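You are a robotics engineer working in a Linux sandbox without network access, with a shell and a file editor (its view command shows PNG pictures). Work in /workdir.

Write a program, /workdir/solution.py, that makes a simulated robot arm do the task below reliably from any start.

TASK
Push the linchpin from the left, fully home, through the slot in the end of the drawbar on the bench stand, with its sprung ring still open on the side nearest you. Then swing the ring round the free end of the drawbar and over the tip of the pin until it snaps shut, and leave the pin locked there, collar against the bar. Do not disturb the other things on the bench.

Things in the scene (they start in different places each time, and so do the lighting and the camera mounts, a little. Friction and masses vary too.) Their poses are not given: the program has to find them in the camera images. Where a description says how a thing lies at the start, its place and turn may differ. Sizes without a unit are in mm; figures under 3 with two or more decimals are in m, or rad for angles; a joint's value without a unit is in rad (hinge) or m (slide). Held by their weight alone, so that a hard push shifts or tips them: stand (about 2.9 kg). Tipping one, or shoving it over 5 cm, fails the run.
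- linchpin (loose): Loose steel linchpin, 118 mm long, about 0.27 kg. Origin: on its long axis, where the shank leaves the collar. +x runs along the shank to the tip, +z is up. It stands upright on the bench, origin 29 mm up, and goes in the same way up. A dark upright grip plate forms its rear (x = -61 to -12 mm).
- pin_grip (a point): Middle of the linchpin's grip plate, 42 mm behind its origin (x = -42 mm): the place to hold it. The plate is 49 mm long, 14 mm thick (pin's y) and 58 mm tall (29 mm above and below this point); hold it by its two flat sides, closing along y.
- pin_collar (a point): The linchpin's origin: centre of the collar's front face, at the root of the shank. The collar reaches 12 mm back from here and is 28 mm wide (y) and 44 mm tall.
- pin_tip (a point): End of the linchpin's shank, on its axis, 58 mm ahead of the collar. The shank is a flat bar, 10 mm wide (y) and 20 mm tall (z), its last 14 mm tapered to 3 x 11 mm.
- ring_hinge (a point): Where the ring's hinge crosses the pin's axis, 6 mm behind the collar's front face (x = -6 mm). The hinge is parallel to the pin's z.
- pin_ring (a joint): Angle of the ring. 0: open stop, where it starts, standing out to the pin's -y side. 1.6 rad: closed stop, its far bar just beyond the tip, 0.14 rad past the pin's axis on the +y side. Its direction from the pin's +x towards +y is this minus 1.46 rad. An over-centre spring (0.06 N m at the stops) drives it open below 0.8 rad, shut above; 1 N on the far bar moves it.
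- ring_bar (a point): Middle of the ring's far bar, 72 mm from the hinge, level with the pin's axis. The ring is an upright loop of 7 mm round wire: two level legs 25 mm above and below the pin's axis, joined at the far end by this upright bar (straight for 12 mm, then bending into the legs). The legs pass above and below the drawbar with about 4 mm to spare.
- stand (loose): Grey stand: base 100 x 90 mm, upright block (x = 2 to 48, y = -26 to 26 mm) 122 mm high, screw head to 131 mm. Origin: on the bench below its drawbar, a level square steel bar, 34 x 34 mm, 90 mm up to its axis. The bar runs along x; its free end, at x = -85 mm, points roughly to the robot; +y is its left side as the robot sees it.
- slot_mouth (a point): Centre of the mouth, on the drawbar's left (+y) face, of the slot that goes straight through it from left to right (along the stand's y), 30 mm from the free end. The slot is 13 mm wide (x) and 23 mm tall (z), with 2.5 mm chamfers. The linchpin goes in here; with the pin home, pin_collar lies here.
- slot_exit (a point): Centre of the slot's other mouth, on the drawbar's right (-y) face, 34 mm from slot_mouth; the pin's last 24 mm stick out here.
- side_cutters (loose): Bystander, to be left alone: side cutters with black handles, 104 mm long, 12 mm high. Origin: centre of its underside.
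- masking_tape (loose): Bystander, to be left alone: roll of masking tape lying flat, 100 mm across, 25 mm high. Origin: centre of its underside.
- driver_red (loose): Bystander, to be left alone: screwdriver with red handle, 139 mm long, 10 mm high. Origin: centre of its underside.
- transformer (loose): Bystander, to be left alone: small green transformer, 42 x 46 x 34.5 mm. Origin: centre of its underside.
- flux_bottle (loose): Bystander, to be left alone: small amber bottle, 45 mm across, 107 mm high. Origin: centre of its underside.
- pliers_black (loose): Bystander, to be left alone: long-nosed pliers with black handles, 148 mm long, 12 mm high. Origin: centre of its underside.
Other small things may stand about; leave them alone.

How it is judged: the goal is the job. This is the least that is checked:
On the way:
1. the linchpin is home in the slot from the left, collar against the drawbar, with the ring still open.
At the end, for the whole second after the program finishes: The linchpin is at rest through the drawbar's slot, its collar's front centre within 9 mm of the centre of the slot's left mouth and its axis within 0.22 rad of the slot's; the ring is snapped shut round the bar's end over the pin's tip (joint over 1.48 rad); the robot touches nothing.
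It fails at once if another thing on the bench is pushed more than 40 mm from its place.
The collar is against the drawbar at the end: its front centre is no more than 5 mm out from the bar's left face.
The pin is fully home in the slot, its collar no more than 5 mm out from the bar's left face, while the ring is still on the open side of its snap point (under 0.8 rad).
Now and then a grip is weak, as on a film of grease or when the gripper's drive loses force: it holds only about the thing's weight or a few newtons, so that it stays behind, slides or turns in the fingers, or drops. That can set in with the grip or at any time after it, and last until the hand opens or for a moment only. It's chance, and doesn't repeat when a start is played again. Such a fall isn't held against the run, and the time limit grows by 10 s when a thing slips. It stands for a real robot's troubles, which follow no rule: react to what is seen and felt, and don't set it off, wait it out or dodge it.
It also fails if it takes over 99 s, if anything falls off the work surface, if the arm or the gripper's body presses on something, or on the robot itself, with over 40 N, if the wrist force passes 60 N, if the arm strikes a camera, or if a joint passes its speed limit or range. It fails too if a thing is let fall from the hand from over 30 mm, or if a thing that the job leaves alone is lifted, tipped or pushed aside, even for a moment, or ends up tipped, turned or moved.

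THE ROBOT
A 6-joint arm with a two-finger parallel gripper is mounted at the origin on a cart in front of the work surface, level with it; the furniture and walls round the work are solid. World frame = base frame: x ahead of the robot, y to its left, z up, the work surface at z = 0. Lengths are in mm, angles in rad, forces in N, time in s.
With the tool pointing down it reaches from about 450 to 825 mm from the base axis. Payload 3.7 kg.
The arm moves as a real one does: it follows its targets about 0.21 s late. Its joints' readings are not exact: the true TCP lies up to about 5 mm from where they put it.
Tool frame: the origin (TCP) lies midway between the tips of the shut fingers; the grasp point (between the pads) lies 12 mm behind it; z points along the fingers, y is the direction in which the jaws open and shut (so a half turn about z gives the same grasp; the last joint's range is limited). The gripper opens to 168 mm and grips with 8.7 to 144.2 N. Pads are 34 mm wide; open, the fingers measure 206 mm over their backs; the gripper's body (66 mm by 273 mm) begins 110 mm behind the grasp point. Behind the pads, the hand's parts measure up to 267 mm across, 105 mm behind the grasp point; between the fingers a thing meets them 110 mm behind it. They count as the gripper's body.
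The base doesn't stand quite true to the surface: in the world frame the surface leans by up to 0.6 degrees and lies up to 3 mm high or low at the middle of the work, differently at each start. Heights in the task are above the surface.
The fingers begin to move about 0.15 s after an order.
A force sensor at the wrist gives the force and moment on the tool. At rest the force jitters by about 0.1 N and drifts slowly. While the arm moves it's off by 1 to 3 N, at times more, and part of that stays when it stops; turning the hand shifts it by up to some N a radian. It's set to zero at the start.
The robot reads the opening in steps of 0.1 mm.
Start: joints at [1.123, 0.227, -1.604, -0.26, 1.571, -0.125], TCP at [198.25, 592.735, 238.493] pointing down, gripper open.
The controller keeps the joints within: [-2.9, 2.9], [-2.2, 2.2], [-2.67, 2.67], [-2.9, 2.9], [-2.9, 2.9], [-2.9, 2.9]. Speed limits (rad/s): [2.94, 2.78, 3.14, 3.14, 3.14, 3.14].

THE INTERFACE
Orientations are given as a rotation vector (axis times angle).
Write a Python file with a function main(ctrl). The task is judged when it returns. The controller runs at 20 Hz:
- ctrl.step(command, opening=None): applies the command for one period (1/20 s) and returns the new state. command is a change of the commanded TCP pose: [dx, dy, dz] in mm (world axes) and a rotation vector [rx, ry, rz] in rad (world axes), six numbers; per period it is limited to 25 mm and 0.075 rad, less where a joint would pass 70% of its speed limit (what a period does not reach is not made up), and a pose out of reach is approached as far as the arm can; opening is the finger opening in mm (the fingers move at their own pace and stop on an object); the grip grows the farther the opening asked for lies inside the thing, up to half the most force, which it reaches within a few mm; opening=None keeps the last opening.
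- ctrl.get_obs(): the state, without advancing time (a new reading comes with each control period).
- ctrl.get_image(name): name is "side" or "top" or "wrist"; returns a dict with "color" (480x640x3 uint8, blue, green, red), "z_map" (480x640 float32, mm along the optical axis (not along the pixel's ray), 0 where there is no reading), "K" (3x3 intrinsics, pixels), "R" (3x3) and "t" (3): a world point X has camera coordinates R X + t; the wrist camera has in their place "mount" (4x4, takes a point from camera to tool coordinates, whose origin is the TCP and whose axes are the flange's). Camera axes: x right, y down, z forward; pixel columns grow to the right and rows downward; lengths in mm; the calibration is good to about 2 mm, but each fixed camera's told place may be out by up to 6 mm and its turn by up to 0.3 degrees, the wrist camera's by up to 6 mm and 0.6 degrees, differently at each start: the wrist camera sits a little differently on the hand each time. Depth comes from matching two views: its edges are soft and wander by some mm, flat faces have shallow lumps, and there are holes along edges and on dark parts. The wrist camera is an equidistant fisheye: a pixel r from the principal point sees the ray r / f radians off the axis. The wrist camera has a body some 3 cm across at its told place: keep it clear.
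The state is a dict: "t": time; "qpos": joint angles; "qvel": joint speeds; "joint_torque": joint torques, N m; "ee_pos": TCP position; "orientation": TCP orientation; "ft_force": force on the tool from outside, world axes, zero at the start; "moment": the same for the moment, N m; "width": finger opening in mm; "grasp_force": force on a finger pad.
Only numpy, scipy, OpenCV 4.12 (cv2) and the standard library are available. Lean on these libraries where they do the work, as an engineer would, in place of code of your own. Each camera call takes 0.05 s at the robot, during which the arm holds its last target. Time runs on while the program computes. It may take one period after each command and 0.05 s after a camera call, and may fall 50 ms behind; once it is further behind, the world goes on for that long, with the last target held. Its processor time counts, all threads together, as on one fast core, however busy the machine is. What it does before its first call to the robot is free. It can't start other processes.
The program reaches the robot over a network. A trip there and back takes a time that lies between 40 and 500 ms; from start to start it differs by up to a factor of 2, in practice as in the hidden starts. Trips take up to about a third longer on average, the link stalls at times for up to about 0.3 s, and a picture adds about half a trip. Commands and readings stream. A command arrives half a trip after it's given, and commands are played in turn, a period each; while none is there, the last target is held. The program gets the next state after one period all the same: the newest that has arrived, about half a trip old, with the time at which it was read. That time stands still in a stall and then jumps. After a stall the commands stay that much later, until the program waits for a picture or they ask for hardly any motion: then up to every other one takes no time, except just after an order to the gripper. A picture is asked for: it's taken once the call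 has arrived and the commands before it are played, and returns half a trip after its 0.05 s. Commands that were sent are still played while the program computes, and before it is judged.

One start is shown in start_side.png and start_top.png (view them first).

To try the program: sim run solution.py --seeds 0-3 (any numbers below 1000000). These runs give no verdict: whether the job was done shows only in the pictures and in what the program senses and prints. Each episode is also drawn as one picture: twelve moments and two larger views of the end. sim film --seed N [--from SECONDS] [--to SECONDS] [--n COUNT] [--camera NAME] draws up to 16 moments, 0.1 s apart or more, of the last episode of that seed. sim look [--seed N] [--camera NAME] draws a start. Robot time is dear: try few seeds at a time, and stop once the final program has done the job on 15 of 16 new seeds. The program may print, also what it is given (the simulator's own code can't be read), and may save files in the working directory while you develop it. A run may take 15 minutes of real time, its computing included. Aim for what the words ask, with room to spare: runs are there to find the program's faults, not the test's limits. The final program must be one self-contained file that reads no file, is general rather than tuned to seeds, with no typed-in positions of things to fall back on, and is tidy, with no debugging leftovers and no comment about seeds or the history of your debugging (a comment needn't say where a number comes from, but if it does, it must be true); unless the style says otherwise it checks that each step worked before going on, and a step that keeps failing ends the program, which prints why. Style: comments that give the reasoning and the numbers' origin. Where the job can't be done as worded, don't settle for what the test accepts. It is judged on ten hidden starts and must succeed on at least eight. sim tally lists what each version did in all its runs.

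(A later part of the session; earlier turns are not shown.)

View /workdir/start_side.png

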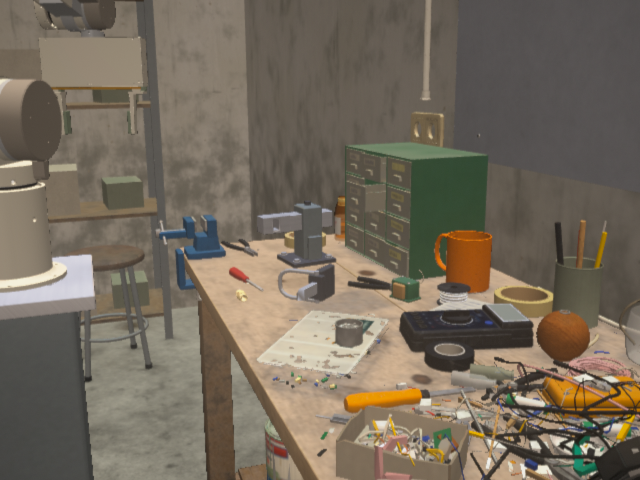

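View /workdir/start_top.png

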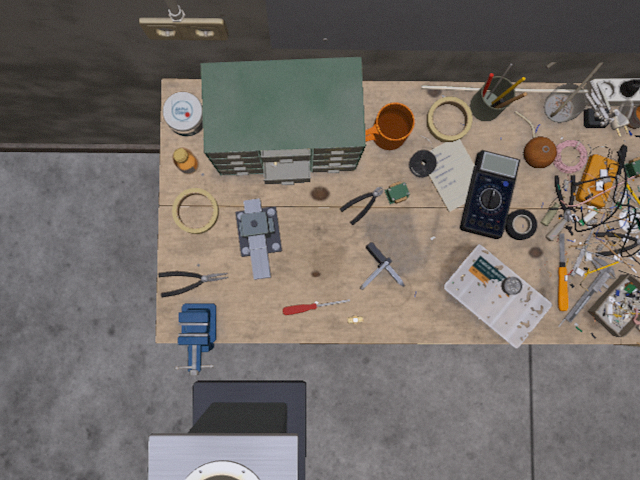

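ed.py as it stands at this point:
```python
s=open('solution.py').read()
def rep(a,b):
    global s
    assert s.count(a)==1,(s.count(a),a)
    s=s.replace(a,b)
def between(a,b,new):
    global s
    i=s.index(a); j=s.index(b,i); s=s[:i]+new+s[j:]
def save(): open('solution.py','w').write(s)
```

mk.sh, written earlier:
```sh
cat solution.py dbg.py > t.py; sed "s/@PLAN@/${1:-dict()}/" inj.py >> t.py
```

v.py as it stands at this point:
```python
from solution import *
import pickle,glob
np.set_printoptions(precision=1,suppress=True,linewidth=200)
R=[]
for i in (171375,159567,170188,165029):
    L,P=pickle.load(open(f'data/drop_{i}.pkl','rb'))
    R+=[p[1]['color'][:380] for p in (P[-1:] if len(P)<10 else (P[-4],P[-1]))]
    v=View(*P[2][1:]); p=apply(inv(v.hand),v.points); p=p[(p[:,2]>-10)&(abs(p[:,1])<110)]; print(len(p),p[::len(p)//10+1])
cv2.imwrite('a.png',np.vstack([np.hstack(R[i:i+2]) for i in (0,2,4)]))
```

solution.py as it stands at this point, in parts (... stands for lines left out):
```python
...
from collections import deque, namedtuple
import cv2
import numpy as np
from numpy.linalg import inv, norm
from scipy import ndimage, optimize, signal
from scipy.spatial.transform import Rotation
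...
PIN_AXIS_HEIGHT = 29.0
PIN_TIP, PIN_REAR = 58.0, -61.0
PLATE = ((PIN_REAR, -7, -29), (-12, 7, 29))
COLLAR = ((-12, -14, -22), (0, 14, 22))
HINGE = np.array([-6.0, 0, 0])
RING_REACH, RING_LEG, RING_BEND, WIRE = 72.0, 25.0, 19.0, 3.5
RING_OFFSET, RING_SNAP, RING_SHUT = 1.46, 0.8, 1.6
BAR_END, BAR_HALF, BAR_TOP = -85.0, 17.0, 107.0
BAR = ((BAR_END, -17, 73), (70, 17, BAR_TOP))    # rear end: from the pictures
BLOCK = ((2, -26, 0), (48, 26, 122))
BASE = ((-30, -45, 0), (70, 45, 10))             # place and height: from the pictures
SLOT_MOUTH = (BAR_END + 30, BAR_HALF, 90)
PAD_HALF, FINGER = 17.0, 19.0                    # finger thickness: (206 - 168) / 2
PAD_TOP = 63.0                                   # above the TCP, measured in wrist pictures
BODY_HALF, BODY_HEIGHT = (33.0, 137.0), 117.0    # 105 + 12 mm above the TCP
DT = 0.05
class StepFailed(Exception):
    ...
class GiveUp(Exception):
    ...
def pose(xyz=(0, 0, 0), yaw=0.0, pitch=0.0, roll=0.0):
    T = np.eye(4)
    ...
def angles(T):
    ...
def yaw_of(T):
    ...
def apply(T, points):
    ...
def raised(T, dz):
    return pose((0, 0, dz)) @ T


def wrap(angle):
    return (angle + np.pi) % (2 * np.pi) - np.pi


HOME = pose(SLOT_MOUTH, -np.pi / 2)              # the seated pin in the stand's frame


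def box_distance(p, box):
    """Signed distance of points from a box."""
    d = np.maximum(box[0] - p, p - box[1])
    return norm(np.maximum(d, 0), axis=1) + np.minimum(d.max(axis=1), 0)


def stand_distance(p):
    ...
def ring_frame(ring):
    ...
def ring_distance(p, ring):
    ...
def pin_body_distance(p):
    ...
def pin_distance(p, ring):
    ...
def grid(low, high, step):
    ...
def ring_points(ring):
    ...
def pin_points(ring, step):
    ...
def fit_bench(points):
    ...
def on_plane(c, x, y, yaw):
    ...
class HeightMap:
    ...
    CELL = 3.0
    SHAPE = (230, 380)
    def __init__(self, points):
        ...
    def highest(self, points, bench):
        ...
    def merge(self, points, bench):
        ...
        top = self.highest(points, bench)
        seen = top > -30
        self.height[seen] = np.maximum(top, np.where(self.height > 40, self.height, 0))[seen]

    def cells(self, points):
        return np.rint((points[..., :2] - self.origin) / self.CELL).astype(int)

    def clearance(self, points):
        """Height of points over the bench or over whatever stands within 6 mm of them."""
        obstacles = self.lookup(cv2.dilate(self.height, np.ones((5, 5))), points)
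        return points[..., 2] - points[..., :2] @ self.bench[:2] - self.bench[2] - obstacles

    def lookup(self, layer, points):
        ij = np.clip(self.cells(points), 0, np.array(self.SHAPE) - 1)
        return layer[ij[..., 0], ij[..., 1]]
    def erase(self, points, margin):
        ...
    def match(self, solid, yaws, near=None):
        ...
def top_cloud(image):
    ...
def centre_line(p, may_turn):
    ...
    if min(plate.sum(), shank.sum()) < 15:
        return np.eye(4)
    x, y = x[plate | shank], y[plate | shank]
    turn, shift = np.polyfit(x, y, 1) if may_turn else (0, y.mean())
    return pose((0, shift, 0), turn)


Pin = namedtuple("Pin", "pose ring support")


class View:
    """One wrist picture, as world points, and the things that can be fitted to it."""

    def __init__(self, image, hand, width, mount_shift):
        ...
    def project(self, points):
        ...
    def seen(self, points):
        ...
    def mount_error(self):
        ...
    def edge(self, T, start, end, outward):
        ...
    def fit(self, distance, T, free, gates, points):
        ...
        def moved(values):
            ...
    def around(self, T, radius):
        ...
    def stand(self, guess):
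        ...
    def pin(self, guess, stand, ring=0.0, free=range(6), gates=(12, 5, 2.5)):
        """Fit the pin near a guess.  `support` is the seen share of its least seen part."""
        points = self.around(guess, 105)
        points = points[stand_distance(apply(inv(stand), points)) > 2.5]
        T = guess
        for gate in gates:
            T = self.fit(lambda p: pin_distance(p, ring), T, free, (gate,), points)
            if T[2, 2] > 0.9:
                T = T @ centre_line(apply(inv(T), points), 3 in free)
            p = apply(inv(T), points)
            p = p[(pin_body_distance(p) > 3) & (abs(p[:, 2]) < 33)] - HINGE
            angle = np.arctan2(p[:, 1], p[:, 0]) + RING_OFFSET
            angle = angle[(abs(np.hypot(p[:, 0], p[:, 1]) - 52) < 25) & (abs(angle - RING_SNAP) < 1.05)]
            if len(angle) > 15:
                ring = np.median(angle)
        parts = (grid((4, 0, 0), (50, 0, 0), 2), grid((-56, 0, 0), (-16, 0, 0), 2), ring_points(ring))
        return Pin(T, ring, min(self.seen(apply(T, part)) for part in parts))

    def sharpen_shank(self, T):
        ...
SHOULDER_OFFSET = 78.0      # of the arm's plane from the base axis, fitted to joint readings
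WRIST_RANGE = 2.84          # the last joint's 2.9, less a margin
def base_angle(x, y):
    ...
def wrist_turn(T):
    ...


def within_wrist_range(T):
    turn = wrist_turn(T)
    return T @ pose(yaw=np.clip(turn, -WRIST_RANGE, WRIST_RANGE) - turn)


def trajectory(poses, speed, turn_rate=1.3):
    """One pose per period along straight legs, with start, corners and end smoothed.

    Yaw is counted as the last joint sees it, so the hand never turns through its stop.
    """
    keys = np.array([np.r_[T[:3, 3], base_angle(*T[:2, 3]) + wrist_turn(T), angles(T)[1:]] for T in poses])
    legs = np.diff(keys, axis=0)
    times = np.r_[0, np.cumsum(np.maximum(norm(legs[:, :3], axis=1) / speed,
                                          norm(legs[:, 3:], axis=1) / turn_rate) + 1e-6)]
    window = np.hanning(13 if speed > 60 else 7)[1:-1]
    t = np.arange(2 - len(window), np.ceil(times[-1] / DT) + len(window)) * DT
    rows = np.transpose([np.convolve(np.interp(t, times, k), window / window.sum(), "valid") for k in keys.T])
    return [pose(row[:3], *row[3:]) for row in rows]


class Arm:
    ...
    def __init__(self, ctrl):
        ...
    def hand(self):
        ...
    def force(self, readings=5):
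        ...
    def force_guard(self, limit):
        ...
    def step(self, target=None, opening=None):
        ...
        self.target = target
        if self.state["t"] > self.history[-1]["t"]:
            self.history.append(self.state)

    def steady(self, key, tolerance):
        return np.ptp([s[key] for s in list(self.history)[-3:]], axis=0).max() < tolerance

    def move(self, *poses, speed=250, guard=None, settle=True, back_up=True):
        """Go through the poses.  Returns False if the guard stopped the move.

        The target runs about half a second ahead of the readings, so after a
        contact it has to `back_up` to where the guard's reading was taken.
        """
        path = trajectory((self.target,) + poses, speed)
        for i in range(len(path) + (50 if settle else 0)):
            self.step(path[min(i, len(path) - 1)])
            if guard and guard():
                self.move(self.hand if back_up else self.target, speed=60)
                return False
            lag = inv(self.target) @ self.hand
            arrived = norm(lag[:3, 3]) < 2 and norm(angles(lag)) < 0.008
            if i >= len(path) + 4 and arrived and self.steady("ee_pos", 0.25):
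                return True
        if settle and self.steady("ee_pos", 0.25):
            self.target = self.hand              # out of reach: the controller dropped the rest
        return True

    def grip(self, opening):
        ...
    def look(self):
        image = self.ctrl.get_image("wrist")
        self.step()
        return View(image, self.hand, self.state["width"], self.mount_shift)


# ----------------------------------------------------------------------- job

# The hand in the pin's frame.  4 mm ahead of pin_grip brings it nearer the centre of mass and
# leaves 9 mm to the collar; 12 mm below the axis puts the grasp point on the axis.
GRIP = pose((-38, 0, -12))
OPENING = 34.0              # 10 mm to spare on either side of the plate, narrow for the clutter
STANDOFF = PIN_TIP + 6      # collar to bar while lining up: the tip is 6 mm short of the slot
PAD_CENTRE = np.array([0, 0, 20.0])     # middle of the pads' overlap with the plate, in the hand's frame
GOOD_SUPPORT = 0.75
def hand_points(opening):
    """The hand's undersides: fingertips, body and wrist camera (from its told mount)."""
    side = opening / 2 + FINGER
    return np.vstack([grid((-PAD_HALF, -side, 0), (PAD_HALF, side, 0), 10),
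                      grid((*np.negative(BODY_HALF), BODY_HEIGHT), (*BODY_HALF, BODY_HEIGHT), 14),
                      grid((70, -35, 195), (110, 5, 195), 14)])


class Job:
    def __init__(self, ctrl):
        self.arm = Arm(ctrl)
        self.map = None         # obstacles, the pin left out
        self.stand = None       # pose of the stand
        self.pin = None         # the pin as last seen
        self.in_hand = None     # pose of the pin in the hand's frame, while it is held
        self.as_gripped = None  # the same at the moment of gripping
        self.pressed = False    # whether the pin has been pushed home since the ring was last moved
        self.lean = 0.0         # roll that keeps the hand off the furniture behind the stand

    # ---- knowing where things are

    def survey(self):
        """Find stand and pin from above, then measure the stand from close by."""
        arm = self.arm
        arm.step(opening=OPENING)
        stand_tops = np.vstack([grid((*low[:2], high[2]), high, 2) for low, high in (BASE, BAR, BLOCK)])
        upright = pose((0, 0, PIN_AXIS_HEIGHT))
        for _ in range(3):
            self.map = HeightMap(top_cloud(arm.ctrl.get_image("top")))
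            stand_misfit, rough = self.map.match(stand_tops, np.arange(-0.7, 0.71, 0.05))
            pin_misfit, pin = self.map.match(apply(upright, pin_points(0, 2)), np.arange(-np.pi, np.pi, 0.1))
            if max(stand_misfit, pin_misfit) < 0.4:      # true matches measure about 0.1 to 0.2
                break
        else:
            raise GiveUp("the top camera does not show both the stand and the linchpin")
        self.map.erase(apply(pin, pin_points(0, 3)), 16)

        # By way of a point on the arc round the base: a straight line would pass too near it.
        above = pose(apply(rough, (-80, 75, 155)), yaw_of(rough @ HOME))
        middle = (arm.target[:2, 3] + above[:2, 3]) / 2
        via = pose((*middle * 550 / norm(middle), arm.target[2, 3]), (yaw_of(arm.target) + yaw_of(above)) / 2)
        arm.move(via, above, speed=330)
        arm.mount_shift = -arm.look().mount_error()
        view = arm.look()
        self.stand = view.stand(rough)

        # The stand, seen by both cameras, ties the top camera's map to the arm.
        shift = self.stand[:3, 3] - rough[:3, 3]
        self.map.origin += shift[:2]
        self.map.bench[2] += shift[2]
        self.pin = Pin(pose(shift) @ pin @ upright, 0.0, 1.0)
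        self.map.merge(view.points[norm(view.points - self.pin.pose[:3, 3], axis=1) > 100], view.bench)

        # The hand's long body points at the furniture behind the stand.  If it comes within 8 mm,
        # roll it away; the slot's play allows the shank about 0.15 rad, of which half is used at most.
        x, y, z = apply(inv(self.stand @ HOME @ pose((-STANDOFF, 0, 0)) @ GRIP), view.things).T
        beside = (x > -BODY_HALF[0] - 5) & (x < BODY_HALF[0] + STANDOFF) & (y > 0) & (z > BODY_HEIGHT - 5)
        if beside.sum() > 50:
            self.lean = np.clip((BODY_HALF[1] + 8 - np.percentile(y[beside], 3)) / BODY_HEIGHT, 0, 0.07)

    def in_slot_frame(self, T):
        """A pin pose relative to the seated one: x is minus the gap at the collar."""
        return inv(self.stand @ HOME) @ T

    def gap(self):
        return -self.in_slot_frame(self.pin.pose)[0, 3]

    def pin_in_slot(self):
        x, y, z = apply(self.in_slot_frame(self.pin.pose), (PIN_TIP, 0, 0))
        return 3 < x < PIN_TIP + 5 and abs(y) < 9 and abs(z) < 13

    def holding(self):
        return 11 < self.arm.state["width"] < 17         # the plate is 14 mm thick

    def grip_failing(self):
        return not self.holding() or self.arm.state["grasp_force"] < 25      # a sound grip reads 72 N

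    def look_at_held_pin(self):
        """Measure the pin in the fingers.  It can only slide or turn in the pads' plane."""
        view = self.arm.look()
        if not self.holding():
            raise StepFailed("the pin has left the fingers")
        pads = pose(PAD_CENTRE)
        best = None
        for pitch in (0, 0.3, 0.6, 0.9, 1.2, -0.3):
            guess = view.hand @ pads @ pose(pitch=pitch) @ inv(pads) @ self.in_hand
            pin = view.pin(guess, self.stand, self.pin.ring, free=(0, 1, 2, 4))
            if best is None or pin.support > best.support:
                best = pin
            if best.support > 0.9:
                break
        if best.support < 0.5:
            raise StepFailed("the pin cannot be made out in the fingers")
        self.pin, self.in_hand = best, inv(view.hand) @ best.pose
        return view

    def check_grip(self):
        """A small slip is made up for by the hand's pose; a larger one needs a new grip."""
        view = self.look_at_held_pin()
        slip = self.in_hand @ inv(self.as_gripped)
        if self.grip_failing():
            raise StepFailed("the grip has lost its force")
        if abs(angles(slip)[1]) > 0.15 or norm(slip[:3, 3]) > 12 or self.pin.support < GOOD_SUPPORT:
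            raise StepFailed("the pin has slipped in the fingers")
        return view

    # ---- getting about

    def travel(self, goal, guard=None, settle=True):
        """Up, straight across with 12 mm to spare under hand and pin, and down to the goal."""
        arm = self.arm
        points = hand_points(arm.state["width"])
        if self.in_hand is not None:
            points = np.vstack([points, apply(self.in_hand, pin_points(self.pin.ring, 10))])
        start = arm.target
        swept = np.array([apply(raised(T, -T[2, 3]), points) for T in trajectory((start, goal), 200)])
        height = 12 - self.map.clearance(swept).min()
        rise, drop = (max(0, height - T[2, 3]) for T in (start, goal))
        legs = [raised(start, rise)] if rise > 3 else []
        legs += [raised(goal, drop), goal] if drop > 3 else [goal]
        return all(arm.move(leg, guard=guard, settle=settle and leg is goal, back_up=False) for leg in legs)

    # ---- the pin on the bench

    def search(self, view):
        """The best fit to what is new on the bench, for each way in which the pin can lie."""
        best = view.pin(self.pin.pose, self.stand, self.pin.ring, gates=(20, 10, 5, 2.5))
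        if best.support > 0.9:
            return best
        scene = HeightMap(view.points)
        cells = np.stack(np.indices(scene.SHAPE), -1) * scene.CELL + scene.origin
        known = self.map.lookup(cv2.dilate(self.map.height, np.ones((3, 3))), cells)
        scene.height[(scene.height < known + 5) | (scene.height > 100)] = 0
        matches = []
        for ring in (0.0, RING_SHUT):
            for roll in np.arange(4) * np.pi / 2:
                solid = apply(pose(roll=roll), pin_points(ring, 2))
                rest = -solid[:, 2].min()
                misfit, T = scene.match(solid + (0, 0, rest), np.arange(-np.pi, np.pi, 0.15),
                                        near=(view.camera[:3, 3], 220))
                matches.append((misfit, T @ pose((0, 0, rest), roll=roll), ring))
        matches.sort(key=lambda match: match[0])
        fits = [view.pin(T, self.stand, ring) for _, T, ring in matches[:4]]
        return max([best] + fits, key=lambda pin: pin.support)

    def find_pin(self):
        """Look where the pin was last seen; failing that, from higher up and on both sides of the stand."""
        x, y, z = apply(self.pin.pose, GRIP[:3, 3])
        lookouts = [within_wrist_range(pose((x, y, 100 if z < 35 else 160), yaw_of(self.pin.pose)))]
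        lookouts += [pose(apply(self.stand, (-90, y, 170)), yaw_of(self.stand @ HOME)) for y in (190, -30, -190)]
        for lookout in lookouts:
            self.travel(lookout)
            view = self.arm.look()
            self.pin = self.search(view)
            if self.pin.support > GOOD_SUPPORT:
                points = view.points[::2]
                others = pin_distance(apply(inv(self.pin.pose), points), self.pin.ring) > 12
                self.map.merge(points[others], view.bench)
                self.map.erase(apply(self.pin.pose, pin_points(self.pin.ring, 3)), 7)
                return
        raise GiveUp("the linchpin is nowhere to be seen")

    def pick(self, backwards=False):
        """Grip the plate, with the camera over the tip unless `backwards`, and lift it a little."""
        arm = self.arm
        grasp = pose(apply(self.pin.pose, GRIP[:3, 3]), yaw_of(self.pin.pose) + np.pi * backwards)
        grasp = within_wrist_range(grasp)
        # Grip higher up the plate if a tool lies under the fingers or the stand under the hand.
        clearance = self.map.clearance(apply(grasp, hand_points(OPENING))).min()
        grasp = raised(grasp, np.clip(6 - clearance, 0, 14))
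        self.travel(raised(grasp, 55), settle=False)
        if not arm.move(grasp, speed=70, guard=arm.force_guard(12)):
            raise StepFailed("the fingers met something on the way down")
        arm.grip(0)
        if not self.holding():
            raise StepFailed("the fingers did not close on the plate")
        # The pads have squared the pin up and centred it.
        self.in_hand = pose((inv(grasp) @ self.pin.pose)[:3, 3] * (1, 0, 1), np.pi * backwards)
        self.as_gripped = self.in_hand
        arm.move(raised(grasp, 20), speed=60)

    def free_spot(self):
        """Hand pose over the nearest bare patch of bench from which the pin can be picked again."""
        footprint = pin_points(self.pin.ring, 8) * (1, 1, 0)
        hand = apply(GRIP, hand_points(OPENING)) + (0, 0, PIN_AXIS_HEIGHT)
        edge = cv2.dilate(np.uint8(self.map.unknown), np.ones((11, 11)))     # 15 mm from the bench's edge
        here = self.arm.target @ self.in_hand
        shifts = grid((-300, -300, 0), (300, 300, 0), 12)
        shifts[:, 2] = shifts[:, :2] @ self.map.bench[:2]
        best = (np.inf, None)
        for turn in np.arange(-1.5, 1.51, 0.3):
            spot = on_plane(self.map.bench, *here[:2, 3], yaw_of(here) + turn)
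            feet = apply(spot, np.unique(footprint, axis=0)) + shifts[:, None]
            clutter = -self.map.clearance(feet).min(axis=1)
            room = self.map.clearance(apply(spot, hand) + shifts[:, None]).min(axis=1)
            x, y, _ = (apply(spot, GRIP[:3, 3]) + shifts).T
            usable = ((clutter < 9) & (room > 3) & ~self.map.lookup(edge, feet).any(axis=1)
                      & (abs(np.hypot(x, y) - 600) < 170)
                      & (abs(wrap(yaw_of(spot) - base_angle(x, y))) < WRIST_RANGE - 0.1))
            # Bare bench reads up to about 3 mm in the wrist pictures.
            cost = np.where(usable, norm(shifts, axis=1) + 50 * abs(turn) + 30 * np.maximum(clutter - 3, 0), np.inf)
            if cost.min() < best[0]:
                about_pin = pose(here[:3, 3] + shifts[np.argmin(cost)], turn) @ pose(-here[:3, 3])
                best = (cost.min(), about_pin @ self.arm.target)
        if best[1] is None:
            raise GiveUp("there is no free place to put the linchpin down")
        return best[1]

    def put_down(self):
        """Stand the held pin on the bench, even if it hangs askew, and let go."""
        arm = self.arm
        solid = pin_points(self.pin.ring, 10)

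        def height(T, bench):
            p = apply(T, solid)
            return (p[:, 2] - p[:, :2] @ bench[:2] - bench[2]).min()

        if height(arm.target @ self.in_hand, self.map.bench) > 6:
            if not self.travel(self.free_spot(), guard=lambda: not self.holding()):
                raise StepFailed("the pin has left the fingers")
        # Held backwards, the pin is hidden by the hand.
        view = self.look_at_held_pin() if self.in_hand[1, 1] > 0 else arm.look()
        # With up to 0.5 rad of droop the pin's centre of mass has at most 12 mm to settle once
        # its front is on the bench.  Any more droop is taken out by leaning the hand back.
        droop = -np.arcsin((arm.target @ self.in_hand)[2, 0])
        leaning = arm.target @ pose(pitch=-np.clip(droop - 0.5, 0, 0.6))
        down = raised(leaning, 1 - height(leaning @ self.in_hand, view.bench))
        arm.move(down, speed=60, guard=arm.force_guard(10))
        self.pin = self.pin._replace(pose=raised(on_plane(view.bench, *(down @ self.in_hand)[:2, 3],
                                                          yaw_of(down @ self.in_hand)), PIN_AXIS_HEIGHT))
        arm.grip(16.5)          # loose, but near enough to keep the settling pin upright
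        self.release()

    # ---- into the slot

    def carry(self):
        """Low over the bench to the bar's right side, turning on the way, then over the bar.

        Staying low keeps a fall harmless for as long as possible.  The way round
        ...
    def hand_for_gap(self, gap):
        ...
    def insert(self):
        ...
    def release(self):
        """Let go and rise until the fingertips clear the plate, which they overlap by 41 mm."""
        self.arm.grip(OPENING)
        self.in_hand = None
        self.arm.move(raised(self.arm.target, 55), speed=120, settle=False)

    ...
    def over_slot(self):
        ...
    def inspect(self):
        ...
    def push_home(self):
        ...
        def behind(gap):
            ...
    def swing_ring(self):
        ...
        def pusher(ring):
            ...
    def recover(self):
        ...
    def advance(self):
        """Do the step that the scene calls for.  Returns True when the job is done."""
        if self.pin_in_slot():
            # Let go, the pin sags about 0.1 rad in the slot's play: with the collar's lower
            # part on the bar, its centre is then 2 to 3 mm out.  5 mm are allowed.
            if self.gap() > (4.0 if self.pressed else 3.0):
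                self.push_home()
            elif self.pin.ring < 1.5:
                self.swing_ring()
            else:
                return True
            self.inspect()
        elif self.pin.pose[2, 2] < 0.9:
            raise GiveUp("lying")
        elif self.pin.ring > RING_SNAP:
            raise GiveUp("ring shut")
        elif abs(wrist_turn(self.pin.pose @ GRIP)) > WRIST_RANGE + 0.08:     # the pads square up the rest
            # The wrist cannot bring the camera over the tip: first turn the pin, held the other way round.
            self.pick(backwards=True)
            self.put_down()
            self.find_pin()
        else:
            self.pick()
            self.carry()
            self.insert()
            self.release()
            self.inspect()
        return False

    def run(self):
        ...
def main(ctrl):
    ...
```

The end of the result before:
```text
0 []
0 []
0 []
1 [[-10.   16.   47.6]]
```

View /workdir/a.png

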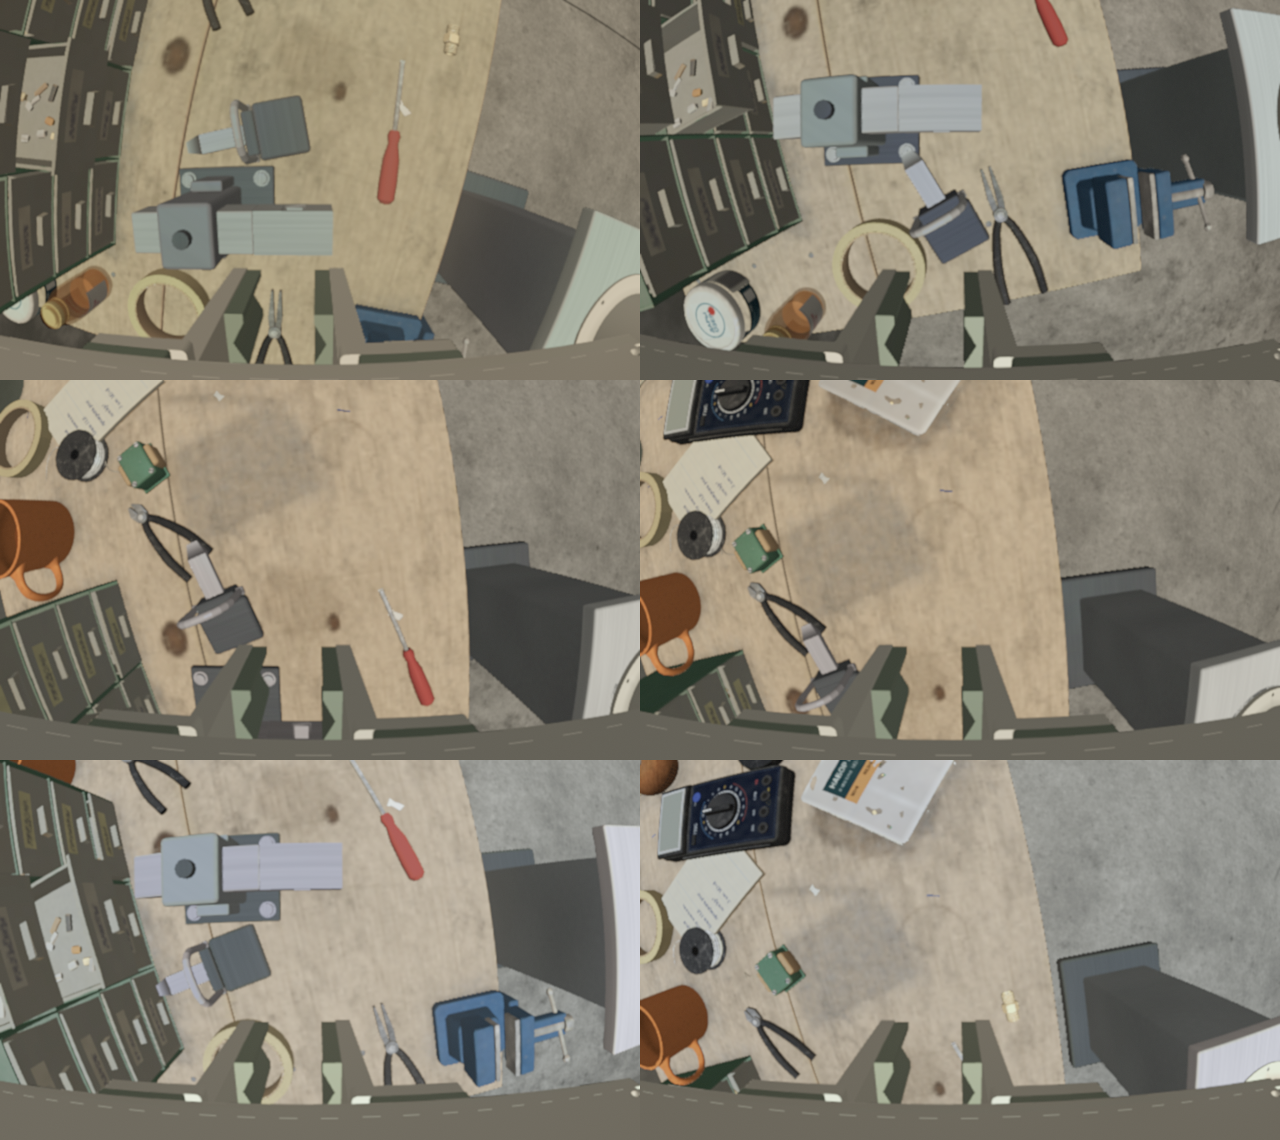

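```bash
cd /workdir; cat > kin.py <<'E'
from solution import *
import pickle,glob
np.set_printoptions(precision=2,suppress=True,linewidth=200)
O=[o for f in glob.glob('data/run*') for _,o in pickle.load(open(f,'rb'))[0][::15]]
def fk(q,p,s):
    T=pose((0,0,p[0]),q[0])@pose(pitch=q[1])@pose((0,p[1],p[2]),pitch=-q[2])@pose((0,0,p[3]),pitch=q[3])@pose((0,0,p[4]),pitch=-np.pi/2)
    return T@pose(roll=s*(q[4]-np.pi/2))@pose((0,0,-p[5]),-q[5])
for s in (1,-1):
    r=optimize.least_squares(lambda p:np.ravel([fk(o['qpos'],p,s)[:3,3]-o['ee_pos'] for o in O]),[330,78,334,327,229,330])
    e=[norm(Rotation.from_matrix((fk(o['qpos'],r.x,s)@pose(roll=np.pi))[:3,:3].T@Rotation.from_rotvec(o['orientation']).as_matrix()).as_rotvec()) for o in O]
    print(s,r.x,np.std(r.fun),max(e))
    if max(e)<2e-3: p,S=r.x,s
def ik(T,q):
    def f(q):
        D=inv(T)@fk(q,p,S); return np.r_[D[:3,3],300*Rotation.from_matrix(D[:3,:3]).as_rotvec()]
    return optimize.least_squares(f,q).x
G=ring_frame(0)@pose((72,0,0),pitch=np.pi/4)@pose((0,0,-14))
for R in (480,540,620,680):
  for yaw in (-.7,-.35,0,.35,.7):
    a=pose((R,0,17),yaw,-.11,-np.pi/2)@G; b=pose((R,0,29),yaw)@G
    q0=[0,.3,-2,-.7,1.57,1.57]; print(R,yaw,ik(a,q0),ik(b,q0))
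E
python3 kin.py
```

```text
1 [309.58  78.   334.6  325.74 230.16 313.39] 1.1097542520254557e-13 1.3361153166183649e-15
-1 [-103.22   78.11  331.56  324.84  231.96 -101.77] 0.9121405543695031 0.027509787470869424
480 -0.7 [ 0.14  0.51 -1.59  0.11  1.08  2.58] [-0.83  0.4  -2.65 -1.24  2.33  1.24]
480 -0.35 [ 0.22  0.39 -1.89 -0.21  0.93  2.3 ] [-0.75  0.35 -2.27 -0.59  2.23  0.9 ]
480 0 [ 0.27  0.32 -2.21 -0.7   0.82  1.94] [-0.64  0.49 -1.88 -0.2   2.11  0.64]
480 0.35 [ 0.28  0.49 -2.49 -1.47  0.79  1.47] [-0.52  0.66 -1.52  0.08  1.97  0.44]
480 0.7 [ 0.23  0.92 -2.56 -2.34  0.89  0.94] [-0.39  0.82 -1.2   0.3   1.83  0.26]
540 -0.7 [ 0.13  0.67 -1.34  0.2   1.07  2.57] [-0.73  0.54 -2.49 -1.32  2.35  1.38]
540 -0.35 [ 0.2   0.53 -1.68 -0.15  0.92  2.28] [-0.67  0.47 -2.12 -0.62  2.27  0.99]
540 0 [ 0.24  0.45 -2.03 -0.67  0.81  1.91] [-0.59  0.61 -1.7  -0.17  2.14  0.7 ]
540 0.35 [ 0.25  0.57 -2.3  -1.41  0.79  1.43] [-0.48  0.8  -1.28  0.18  2.    0.48]
540 0.7 [ 0.19  0.88 -2.39 -2.15  0.9   0.91] [-0.36  1.   -0.86  0.46  1.85  0.29]
620 -0.7 [ 0.12  0.91 -0.91  0.38  1.07  2.55] [-0.62  0.69 -2.25 -1.34  2.36  1.52]
620 -0.35 [ 0.18  0.72 -1.35 -0.04  0.91  2.26] [-0.59  0.63 -1.88 -0.61  2.3   1.09]
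620 0 [ 0.21  0.62 -1.76 -0.6   0.81  1.87] [-0.52  0.78 -1.4  -0.08  2.18  0.77]
620 0.35 [ 0.21  0.69 -2.04 -1.29  0.79  1.38] [-0.43  1.03 -0.84  0.36  2.03  0.52]
620 0.7 [ 0.16  0.89 -2.15 -1.94  0.92  0.87] [-0.33  1.44  0.    0.84  1.87  0.32]
680 -0.7 [ 0.11  1.21 -0.34  0.65  1.06  2.55] [-0.56  0.79 -2.06 -1.31  2.36  1.61]
680 -0.35 [ 0.16  0.89 -1.06  0.08  0.91  2.24] [-0.54  0.75 -1.68 -0.57  2.31  1.16]
680 0 [ 0.19  0.75 -1.52 -0.51  0.8   1.84] [-0.48  0.93 -1.14  0.01  2.2   0.81]
680 0.35 [ 0.19  0.79 -1.83 -1.2   0.8   1.35] [-0.4   1.37 -0.19  0.66  2.05  0.54]
680 0.7 [ 0.15  0.94 -1.95 -1.8   0.93  0.85] [-0.32  1.45  0.    0.74  1.9   0.36]
```

```bash
cd /workdir; python3 - <<'E'
from ed import *
# smooth corners with a pause
rep("def trajectory(poses, speed, turn_rate=1.3):","def trajectory(poses, speed, turn_rate=1.3, pause=0.0):")
rep('''through its stop.
''','''through its stop.
    A pause at the corners keeps the smoothing from cutting them.
''')
between("    legs = np.diff(keys","    window =",'''    keys = np.repeat(keys, 2, axis=0)[1:-1]      # every second leg is a pause
    legs = np.diff(keys, axis=0)
    durations = np.maximum(norm(legs[:, :3], axis=1) / speed, norm(legs[:, 3:], axis=1) / turn_rate)
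    durations[1::2] = pause
    times = np.r_[0, np.cumsum(durations + 1e-6)]
''')
rep("settle=True, back_up=True):","settle=True, back_up=True, **timing):")
rep("trajectory((self.target,) + poses, speed)","trajectory((self.target,) + poses, speed, **timing)")
rep("def travel(self, goal, guard=None, settle=True):","def travel(self, goal, guard=None, settle=True, speed=250):")
rep("        return all(arm.move(leg, guard=guard, settle=settle and leg is goal, back_up=False) for leg in legs)",
"        return arm.move(*legs, speed=speed, pause=0.25, guard=guard, settle=settle, back_up=False)")
# merge without the hand
between("    def merge","    def cells",'''    def merge(self, view, keep):
        """Add chosen points of a wrist picture: it shows flat tools that the top camera's noise hides."""
        x, y, z = apply(inv(view.hand), view.points).T
        on_hand = (abs(x) < 60) & (abs(y) < 70) & (z > -15)      # strays from the fingers' edges
        top = self.highest(view.points[keep & ~on_hand], view.bench)
        seen = top > -30
        # Tall things stay: from the wrist their tops may be out of the picture.
        self.height[seen] = np.maximum(top, np.where(self.height > 40, self.height, 0))[seen]

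''')
rep("self.map.merge(view.points[norm(view.points - self.pin.pose[:3, 3], axis=1) > 100], view.bench)","self.map.merge(view, norm(view.points - self.pin.pose[:3, 3], axis=1) > 100)")
between("    def search","    def find_pin",'''    def search(self, view):
        """The best fit to what is new on the bench, for each way in which the pin can lie."""
        best = view.pin(self.pin.pose, self.stand, self.pin.ring, gates=(20, 10, 5, 2.5))
        if best.support > 0.9:
            return best
        view.things = view.things[self.map.clearance(view.things, margin=1) > 4]
        scene = HeightMap(view.points)
        # A ring that points up is too thin to match well: go by what is no taller than the plate.
        scene.height = np.maximum(scene.highest(view.things[view.things[:, 2] < 66], view.bench), 0)
        matches = []
        for ring, roll in ((0, 0), (0, -np.pi / 2), (0, np.pi), (RING_SHUT, 0), (RING_SHUT, -np.pi / 2)):
            # On its side the pin rests on collar and rear edge, tip up: 7 mm in 49 mm.
            lie = pose(pitch=0.14 * np.sin(roll), roll=roll)
            lie = raised(lie, -apply(lie, pin_points(ring, 2))[:, 2].min())
            solid = apply(lie, pin_points(ring, 2))
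            for half_turn in (0, np.pi):         # front and back look much alike
                misfit, T = scene.match(solid[solid[:, 2] < 60], half_turn + np.arange(0, np.pi, 0.15),
                                        near=(view.camera[:3, 3], 220))
                matches.append((misfit, T @ lie, ring))
        matches.sort(key=lambda match: match[0])
        fits = [view.pin(T, self.stand, ring) for misfit, T, ring in matches[:6] if misfit < 0.95]
        return max([best] + fits, key=lambda pin: pin.support)

''')
rep('''                points = view.points[::2]
                others = pin_distance(apply(inv(self.pin.pose), points), self.pin.ring) > 12
                self.map.merge(points[others], view.bench)
                self.map.erase(apply(self.pin.pose, pin_points(self.pin.ring, 3)), 7)
''','''                local = apply(inv(self.pin.pose), view.points)
                others = norm(local, axis=1) > 90
                others[~others] = pin_distance(local[~others], self.pin.ring) > 8
                self.map.merge(view, others)
''')
rep('''    def clearance(self, points):
        """Height of points over the bench or over whatever stands within 6 mm of them."""
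        obstacles = self.lookup(cv2.dilate(self.height, np.ones((5, 5))), points)''','''    def clearance(self, points, margin=2):
        """Height of points over the bench, or over whatever stands within `margin` cells of them."""
        obstacles = self.lookup(cv2.dilate(self.height, None, iterations=margin), points)''')
save()
E
cat > off.py <<'E'
from solution import *
import pickle,sys,time
cv2.setNumThreads(1)
np.set_printoptions(precision=2,suppress=True,linewidth=200)
def f6(T): return str(T[:3,3].round(1))+np.array2string(angles(T),precision=3)
def load(f):
    L,P=pickle.load(open(f,'rb')); it=iter(P[1:])
    class C:
        get_obs=lambda s:L[0][1]
        get_image=lambda s,n:P[0]
        step=lambda s,*a:L[0][1]
    j=Job(C()); j.arm.move=lambda *a,**k:True; j.arm.look=lambda:View(*next(it)[1:])
    j.survey(); j.find_pin(); return j,L,P
if __name__=='__main__':
  for i in (171375,159567,170188,165029):
    j,L,P=load(f'data/drop_{i}.pkl')
    for p in P[7:]:
        v=View(*p[1:]); op=v.pin; R=[]
        v.pin=lambda *a,**k:(R.append(op(*a,**k)),R[-1])[1]
        t=time.process_time(); r=j.search(v); print(i,f6(r.pose),round(r.ring,2),np.array([x.support for x in R]),round(time.process_time()-t,2))
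E
OMP_NUM_THREADS=1 python3 off.py
```

```text
171375 [ 579.8 -134.2   16.7][ 0.435 -0.138 -1.569] -0.02 [0.   1.   1.   0.04 0.16 0.   0.  ] 0.96
159567 [561.7  22.7  17.5][-1.307 -0.135 -1.566] 0.02 [0. 1. 1. 0. 0. 0. 0.] 1.13
170188 [ 612.9 -250.4   15.6][-1.369 -0.14  -1.551] 0.02 [0.   0.94 0.94 0.   0.08 0.   0.  ] 0.85
170188 [610.8  51.5   3.7][-2.568  0.138 -0.816] -0.02 [0.   0.05 0.   0.   0.   0.   0.  ] 0.6
170188 [ 611.9 -251.1   15.7][-1.4   -0.143 -1.554] -0.0 [0.   1.   1.   0.   0.12 0.   0.  ] 0.79
170188 [ 613.1 -252.4   16.5][-1.369 -0.135 -1.568] 0.01 [0.   0.71 0.   0.62 0.83 0.5  0.  ] 0.7
165029 [655.6 -67.8  20.1][ 0.137 -0.142 -1.576] -0.03 [0.   0.92 0.88 0.13 0.93 0.27 0.  ] 0.83
165029 [655.9 -68.   20.1][ 0.135 -0.144 -1.575] -0.03 [0.   0.96 0.97 0.28 0.   0.99 0.14] 0.75
165029 [ 522.6 -343.8   34.3][-2.266  0.002  0.006] 0.01 [0.] 0.28
165029 [ 522.6 -343.8   34.3][-2.266  0.002  0.006] 0.01 [0. 0. 0. 0. 0. 0. 0.] 0.48
```

```bash
cd /workdir; python3 - <<'E'
from ed import *
between("    def pick(","    # ---- into the slot",'''    def take(self, grasp, thickness):
        """Come in along the fingers and close them on a part of the pin."""
        arm = self.arm
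        arm.step(opening=max(OPENING, thickness + 20))
        self.travel(grasp @ pose((0, 0, 55)), settle=False)
        if not arm.move(grasp, speed=70, guard=arm.force_guard(12)):
            raise StepFailed("the fingers met something on the way down")
        arm.grip(0)
        self.thickness = thickness
        if not self.holding():
            raise StepFailed("the fingers did not close on the pin")
        self.in_hand = inv(grasp) @ self.pin.pose

    def pick(self, backwards=False):
        """Grip the plate, with the camera over the tip unless `backwards`, and lift it a little."""
        grasp = pose(apply(self.pin.pose, GRIP[:3, 3]), yaw_of(self.pin.pose) + np.pi * backwards)
        grasp = within_wrist_range(grasp)
        # Grip higher up the plate if a tool lies under the fingers or the stand under the hand.
        grasp = raised(grasp, np.clip(6 - self.room(grasp), 0, 14))
        self.take(grasp, 14)
        # The pads have squared the pin up and centred it.
        self.in_hand = self.as_gripped = pose(self.in_hand[:3, 3] * (1, 0, 1), np.pi * backwards)
        self.arm.move(raised(grasp, 20), speed=60)

    def free_spot(self, grasps=(GRIP,), turns=(0.1 - WRIST_RANGE, WRIST_RANGE - 0.1), radii=(460, 740)):
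        """Pose for the upright pin on the nearest bare patch of bench.

        There must be room for the hand in each of `grasps` (pin's frame).  `turns` bounds
        the pin's direction from the arm's plane, `radii` its distance from the base.
        """
        footprint = np.unique(pin_points(self.pin.ring, 8) * (1, 1, 0), axis=0) - (0, 0, PIN_AXIS_HEIGHT)
        hands = np.vstack([apply(grasp, hand_points(OPENING)) for grasp in grasps])
        edge = cv2.dilate(np.uint8(self.map.unknown), None, iterations=5)    # 15 mm from the bench's edge
        here = self.pin.pose
        shifts = grid((-300, -400, 0), (300, 400, 0), 12)
        shifts[:, 2] = shifts[:, :2] @ self.map.bench[:2]
        least, best = np.inf, None
        for turn in np.linspace(-np.pi, np.pi, 25):
            spot = raised(on_plane(self.map.bench, *here[:2, 3], yaw_of(here) + turn), PIN_AXIS_HEIGHT)
            radius = norm((spot[:3, 3] + shifts)[:, :2], axis=1)
            direction = wrap(yaw_of(spot) - base_angle(*(apply(spot, GRIP[:3, 3]) + shifts).T[:2]))
            near = shifts[(radii[0] < radius) & (radius < radii[1]) & (turns[0] < direction)
                          & (direction < turns[1]) & (norm(shifts, axis=1) < least)][:, None]
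            feet = apply(spot, footprint) + near
            clutter = -self.map.clearance(feet, margin=3).min(axis=1)
            # Bare bench reads up to about 3 mm in the wrist pictures; the flattest tool is 10 mm high.
            cost = norm(near[:, 0], axis=1) + 50 * abs(turn) + 60 * np.maximum(clutter - 3, 0)
            cost[(clutter > 8) | self.map.lookup(edge, feet).any(axis=1)] = np.inf
            for i in np.argsort(cost):
                if cost[i] >= least:
                    break
                if self.map.clearance(apply(spot, hands) + near[i], margin=4).min() > 8:
                    least, best = cost[i], pose(near[i, 0]) @ spot
        if best is None:
            raise GiveUp("there is no free place to put the linchpin down")
        return best

    def pin_height(self, hand, bench):
        """Height of the held pin's lowest point over the bench."""
        p = apply(hand @ self.in_hand, pin_points(self.pin.ring, 10))
        return (p[:, 2] - p[:, :2] @ bench[:2] - bench[2]).min()

    def bring(self, goal, speed=250):
        if not self.travel(goal, lambda: not self.holding(), speed=speed):
            raise StepFailed("the pin has left the fingers")

    def put_down(self):
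        """Stand the pin, held by its plate and perhaps drooping, on the bench and let go."""
        arm = self.arm
        if self.pin_height(arm.target, self.map.bench) > 6:      # else it is down already
            now, spot = arm.target @ self.in_hand, self.free_spot()
            goal = pose(spot[:3, 3], yaw_of(spot) - yaw_of(now)) @ pose(-now[:3, 3]) @ arm.target
            self.bring(raised(goal, 10 - self.pin_height(goal, self.map.bench)))
        # Held backwards, the pin is hidden by the hand.
        view = self.look_at_held_pin() if self.in_hand[1, 1] > 0 else arm.look()
        # With up to 0.5 rad of droop the pin has only about 12 mm to settle once its front
        # is on the bench.  Any more droop is taken out by leaning the hand back.
        now = arm.target @ self.in_hand
        leaning = arm.target @ pose(pitch=-np.clip(np.arctan2(-now[2, 0], now[2, 2]) - 0.5, 0, 0.6))
        down = raised(leaning, -self.pin_height(leaning, view.bench))
        arm.move(raised(down, 5), down, speed=30, guard=arm.force_guard(8))
        spot = on_plane(view.bench, *(down @ self.in_hand)[:2, 3], yaw_of(now))
        self.pin = self.pin._replace(pose=raised(spot, PIN_AXIS_HEIGHT))
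        arm.grip(16.5)          # loose, but near enough to keep the settling pin upright
        self.release()

    def stand_up(self):
        """Right a fallen pin, which comes to rest on its side with the open ring pointing up.

        The hand pinches the ring leaning 45 degrees to one side and swings over to
        45 degrees on the other; the spring holds the pin's weight on the hinge.  By the
        fitted link lengths the arm can do that if the pin points away from the base,
        480 to 620 mm out.  A pin that lies otherwise is first moved, still on its side.
        """
        ring = ring_frame(self.pin.ring)
        pinch = ring @ pose((RING_REACH, 0, 0), pitch=np.pi / 4) @ pose((0, 0, -14))
        spot = self.free_spot((GRIP, pinch, ON_SIDE @ pinch), turns=(-0.4, 0.0), radii=(495, 605))
        away = inv(spot) @ self.pin.pose
        if norm(away[:2, 3]) < 25 and abs(yaw_of(away)) < 0.3 and self.room(self.pin.pose @ pinch) > 3:
            self.take(self.pin.pose @ pinch, 2 * WIRE)
        else:
            # From above, across the wire or across both legs, wherever the hand has room.
            grips = [(pose(apply(self.pin.pose @ ring, (reach, 0, 0)), yaw_of(self.pin.pose) + turn), thickness)
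                     for reach, thickness, turns in ((54, 2 * WIRE, (-np.pi / 2, np.pi / 2)),
                                                     (38, 2 * (RING_LEG + WIRE), (0, np.pi)))
                     for turn in turns]
            grips = [(grasp, thickness) for grasp, thickness in grips
                     if abs(wrist_turn(grasp)) < WRIST_RANGE and self.room(grasp, thickness + 20) > 0]
            if not grips:
                raise GiveUp("the linchpin has fallen where the hand cannot get at it")
            self.take(*grips[0])
            spot = spot @ ON_SIDE
        goal = within_wrist_range(spot @ inv(self.in_hand))
        self.arm.move(raised(self.arm.target, 25), speed=50, settle=False)
        self.bring(raised(goal, 15), speed=150)
        self.arm.move(raised(goal, -2), speed=15, guard=self.arm.force_guard(5))
        self.pin = self.pin._replace(pose=goal @ self.in_hand)
        self.release()

''')
rep('''    def travel(''','''    def room(self, hand, opening=OPENING):
        return self.map.clearance(apply(hand, hand_points(opening))).min()

    def travel(''')
rep('''        return 11 < self.arm.state["width"] < 17         # the plate is 14 mm thick''','''        return abs(self.arm.state["width"] - self.thickness) < 0.25 * self.thickness + 1''')
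rep("        self.as_gripped = None","        self.thickness = 0.0    # of the part that is held\n        self.as_gripped = None")
rep("# the same at the moment of gripping","# in_hand at the moment of gripping")
rep('''        self.arm.grip(OPENING)
        self.in_hand = None
        self.arm.move(raised(self.arm.target, 55),''','''        self.arm.grip(max(OPENING, self.thickness + 20))
        self.in_hand, self.thickness = None, 0.0
        self.arm.move(self.arm.target @ pose((0, 0, 55)),''')
rep('''            raise GiveUp("lying")
        elif self.pin.ring > RING_SNAP:
            raise GiveUp("ring shut")
''','''            raise GiveUp("the linchpin lies in a way from which it cannot be righted")
''')
rep('''        elif self.pin.pose[2, 2] < 0.9:
''','''        elif self.pin.ring > RING_SNAP:
            raise GiveUp("the ring has snapped shut with the linchpin outside the slot")
        elif self.pin.pose[2, 1] < -0.7:         # the ring's side is up
            self.stand_up()
            self.find_pin()
        elif self.pin.pose[2, 2] < 0.9:
''')
rep('''        x, y, z = apply(self.pin.pose, GRIP[:3, 3])
        lookouts = [within_wrist_range(pose((x, y, 100 if z < 35 else 160), yaw_of(self.pin.pose)))]
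''','''        x, y, z = apply(self.pin.pose, GRIP[:3, 3])
        if z < 25 and self.pin.pose[2, 2] > 0.9:         # upright on the bench: be ready to grip
            lookouts = [within_wrist_range(pose((x, y, 100), yaw_of(self.pin.pose)))]
        else:
            lookouts = [within_wrist_range(pose((*self.pin.pose[:2, 3], 150), angles(self.arm.target)[0]))
                        @ pose((-60, 0, 0))]
''')
between("        for ring, roll in ((0, 0)","            solid = apply(lie","""        for ring, lie in ((0, pose()), (0, ON_SIDE), (0, pose(roll=np.pi)), (RING_SHUT, pose()), (RING_SHUT, ON_SIDE)):
            lie = raised(lie, PIN_AXIS_HEIGHT)
""")
rep('''# the seated pin in the stand's frame
''','''# the seated pin in the stand's frame
# A pin tipped over, relative to an upright one: it rests on collar and rear edge (7 mm in 49 mm).
ON_SIDE = pose((0, 0, -13), pitch=-0.14, roll=-np.pi / 2)
''')
between("# The hand in the pin's frame.","OPENING =",'''# The hand in the pin's frame.  7 mm ahead of pin_grip brings it nearer the centre of mass and
# leaves 6 mm to the collar; 12 mm below the axis puts the grasp point on the axis.
GRIP = pose((-35, 0, -12))
''')
rep('"pose ring support")','"pose ring support hits", defaults=(0, 0))')
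rep("upright, 0.0, 1.0)","upright, 0.0)")
rep('''        return Pin(T, ring, min(self.seen(apply(T, part)) for part in parts))''','''        p = apply(inv(T), self.things[::4])
        hits = np.sum(abs(pin_distance(p[norm(p, axis=1) < 85], ring)) < 2)
        return Pin(T, ring, min(self.seen(apply(T, part)) for part in parts), hits)''')
rep('''"""Fit the pin near a guess.  `support` is the seen share of its least seen part."""''','''"""Fit the pin near a guess.

        `support` is the seen share of its least seen part, `hits` counts the points on it.
        """''')
rep("pin.support > best.support:","pin.hits > best.hits:")
rep("        if best.support < 0.5:\n","        if best.hits < 100:                      # by hits, since a hanging pin hides its own shank\n")
rep("return max([best] + fits, key=lambda pin: pin.support)","return max([best] + fits, key=lambda pin: (pin.support > GOOD_SUPPORT, pin.hits))")
save()
E
sh mk.sh "{171375:(2,1.0,14.3,12),159567:(3,0.0,14.3,12),165029:(2,1.5,13.95,400)}"; sim run t.py --seeds 1,2,4
```

```text
seed 1: ran (25.89 s, 1.14 s of it while the program computed)
  peaks (forces smoothed over 0.04 s; joint_speed as a share of its limit): {'wrist_N': 4.88, 'joint_speed': 0.54}
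  printed:
      4.9 survey           dF 3.2 id 171375 stand [565.  -60.5   1.5][0.217 0.001 0.005] mount [ 3.16 -3.29 -1.83] lean 0.000
      8.6 find_pin         dF 4.5 [ 520.5 -340.1   31.1][0.832 0.004 0.019] ring 0.02 sup 1.00
     13.0 pick             dF 4.0 
     13.4 look_at_held_pin dF 0.2 slot [280.  -48.5 -39.6][ 2.186  0.008 -0.005] ring 0.03 sup 1.00 hand [35.1 -0.2 11.4][0.    0.007 0.   ] gf 72
     17.4 look_at_held_pin dF 0.2 slot [161.7  -0.1 -18.2][-0.     0.003  0.001] ring 0.03 sup 0.97 hand [34.9 -0.2 11.5][0.    0.008 0.   ] gf 72
    INJECT 18.45 [ 524.02 -129.38  146.78]
     19.7 carry            dF 4.9 
    At 20 s: the grip failed on the way over the bar.
     20.1 look_at_held_pin dF 0.2 slot [161.7  -0.1 -18.2][-0.     0.003  0.001] ring 0.03 sup 0.97 hand [34.9 -0.2 11.5][0.    0.008 0.   ] gf 0
     23.8 find_pin         dF 2.3 [ 578.1 -203.5   16. ][-0.899 -0.132 -1.572] ring -0.05 sup 0.83
     23.8 recover          dF 2.4 
     23.8 stand_up         dF 0.0 
    Giving up: there is no free place to put the linchpin down.
    qmax [1.12 0.58 2.27 0.91 1.57 1.63]
seed 2: ran (37.98 s, 1.02 s of it while the program computed)
  peaks (forces smoothed over 0.04 s; joint_speed as a share of its limit): {'wrist_N': 4.68, 'joint_speed': 0.48}
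  printed:
      5.2 survey           dF 2.8 id 159567 stand [590.9 -69.    1.5][-0.219  0.001  0.01 ] mount [5.36 1.86 0.54] lean 0.000
      9.8 find_pin         dF 2.5 [ 558.7 -235.3   29.4][ 1.622 -0.005 -0.001] ring 0.01 sup 1.00
     14.4 pick             dF 4.2 
     14.8 look_at_held_pin dF 0.1 slot [186.4  60.5 -40.2][-2.872  0.004  0.002] ring 0.03 sup 1.00 hand [33.7 -0.3 11.4][ 0.    -0.004 -0.   ] gf 72
     19.3 look_at_held_pin dF 0.2 slot [159.8  -0.2 -17.2][-0.    -0.018  0.   ] ring 0.03 sup 1.00 hand [33.4 -0.3 11.5][ 0.    -0.006  0.   ] gf 72
     22.7 carry            dF 3.1 
     23.2 look_at_held_pin dF 0.1 slot [-67.3  -0.    1. ][-0.  0. -0.] ring 0.03 sup 1.00 hand [33.7 -0.4 11.5][ 0.    -0.004 -0.   ] gf 72
    INJECT 23.3167 [562.86  56.72  81.41]
     29.6 look_at_held_pin dF 0.2 slot [-67.3   0.6   1.1][-0.006  0.     0.   ] ring 0.03 sup 1.00 hand [33.7 -0.4 11.5][ 0.    -0.004 -0.   ] gf 0
     29.6 insert           dF 7.1 slot [-67.3   0.6   1.1][-0.006  0.     0.   ] ring 0.03 sup 1.00
    At 30 s: the pin has left the fingers.
     30.0 look_at_held_pin dF 0.3 slot [-67.3   0.6   1.1][-0.006  0.     0.   ] ring 0.03 sup 1.00 hand [33.7 -0.4 11.5][ 0.    -0.004 -0.   ] gf 0
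     36.4 find_pin         dF 2.8 [544.8 -24.6  16.6][-1.591 -0.129 -1.579] ring -0.02 sup 0.99
     36.4 recover          dF 2.7 
     36.4 stand_up         dF 0.0 
    Giving up: there is no free place to put the linchpin down.
    qmax [1.12 0.59 2.16 0.9  1.59 2.24]
seed 4: ran (33.53 s, 1.25 s of it while the program computed)
  peaks (forces smoothed over 0.04 s; joint_speed as a share of its limit): {'wrist_N': 11.3, 'joint_speed': 0.28}
  printed:
      5.3 survey           dF 4.7 id 165029 stand [ 593.6 -151.6    4.6][-0.215 -0.001  0.002] mount [-0.26  1.07  3.59] lean 0.000
      8.4 find_pin         dF 2.6 [ 522.6 -343.9   34.2][-2.268  0.002  0.012] ring 0.01 sup 1.00
     12.8 pick             dF 3.7 
     13.3 look_at_held_pin dF 0.4 slot [220.   26.9 -40.3][-0.482 -0.001  0.   ] ring 0.03 sup 1.00 hand [35.2  0.1 11.1][-0.     0.002 -0.   ] gf 72
     15.4 look_at_held_pin dF 0.2 slot [162.    0.3 -18.3][-0.     0.    -0.001] ring 0.04 sup 1.00 hand [35.2  0.2 11.1][-0.     0.004 -0.   ] gf 72
    INJECT 16.975 [554.32 -72.55 147.76]
     18.4 carry            dF 2.7 
    At 18 s: the grip failed on the way over the bar.
     18.8 look_at_held_pin dF 0.3 slot [-101.6   -1.5   -8.1][0.002 1.318 0.002] ring -0.05 sup 0.72 hand [  0.7  -1.5 -35.1][-0.     1.323 -0.   ] gf 2
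     21.9 look_at_held_pin dF 1.0 slot [-10.8 -54.9 -20.7][0.003 1.311 0.003] ring -0.04 sup 0.79 hand [  0.8  -1.3 -35.2][-0.     1.316 -0.   ] gf 10
     26.8 put_down         dF 13.7 
     32.0 find_pin         dF 2.7 [527.4 -94.1  19.7][-2.011 -0.137 -1.575] ring -0.01 sup 0.94
     32.0 recover          dF 14.0 
     32.0 stand_up         dF 0.0 
    Giving up: there is no free place to put the linchpin down.
    qmax [1.12 0.59 2.25 0.88 1.57 1.74]
seed 1 drawn, picture: /workdir/pics/film_24_1.png
seed 2 drawn, picture: /workdir/pics/film_24_2.png
seed 4 drawn, picture: /workdir/pics/film_24_4.png
3 run
```

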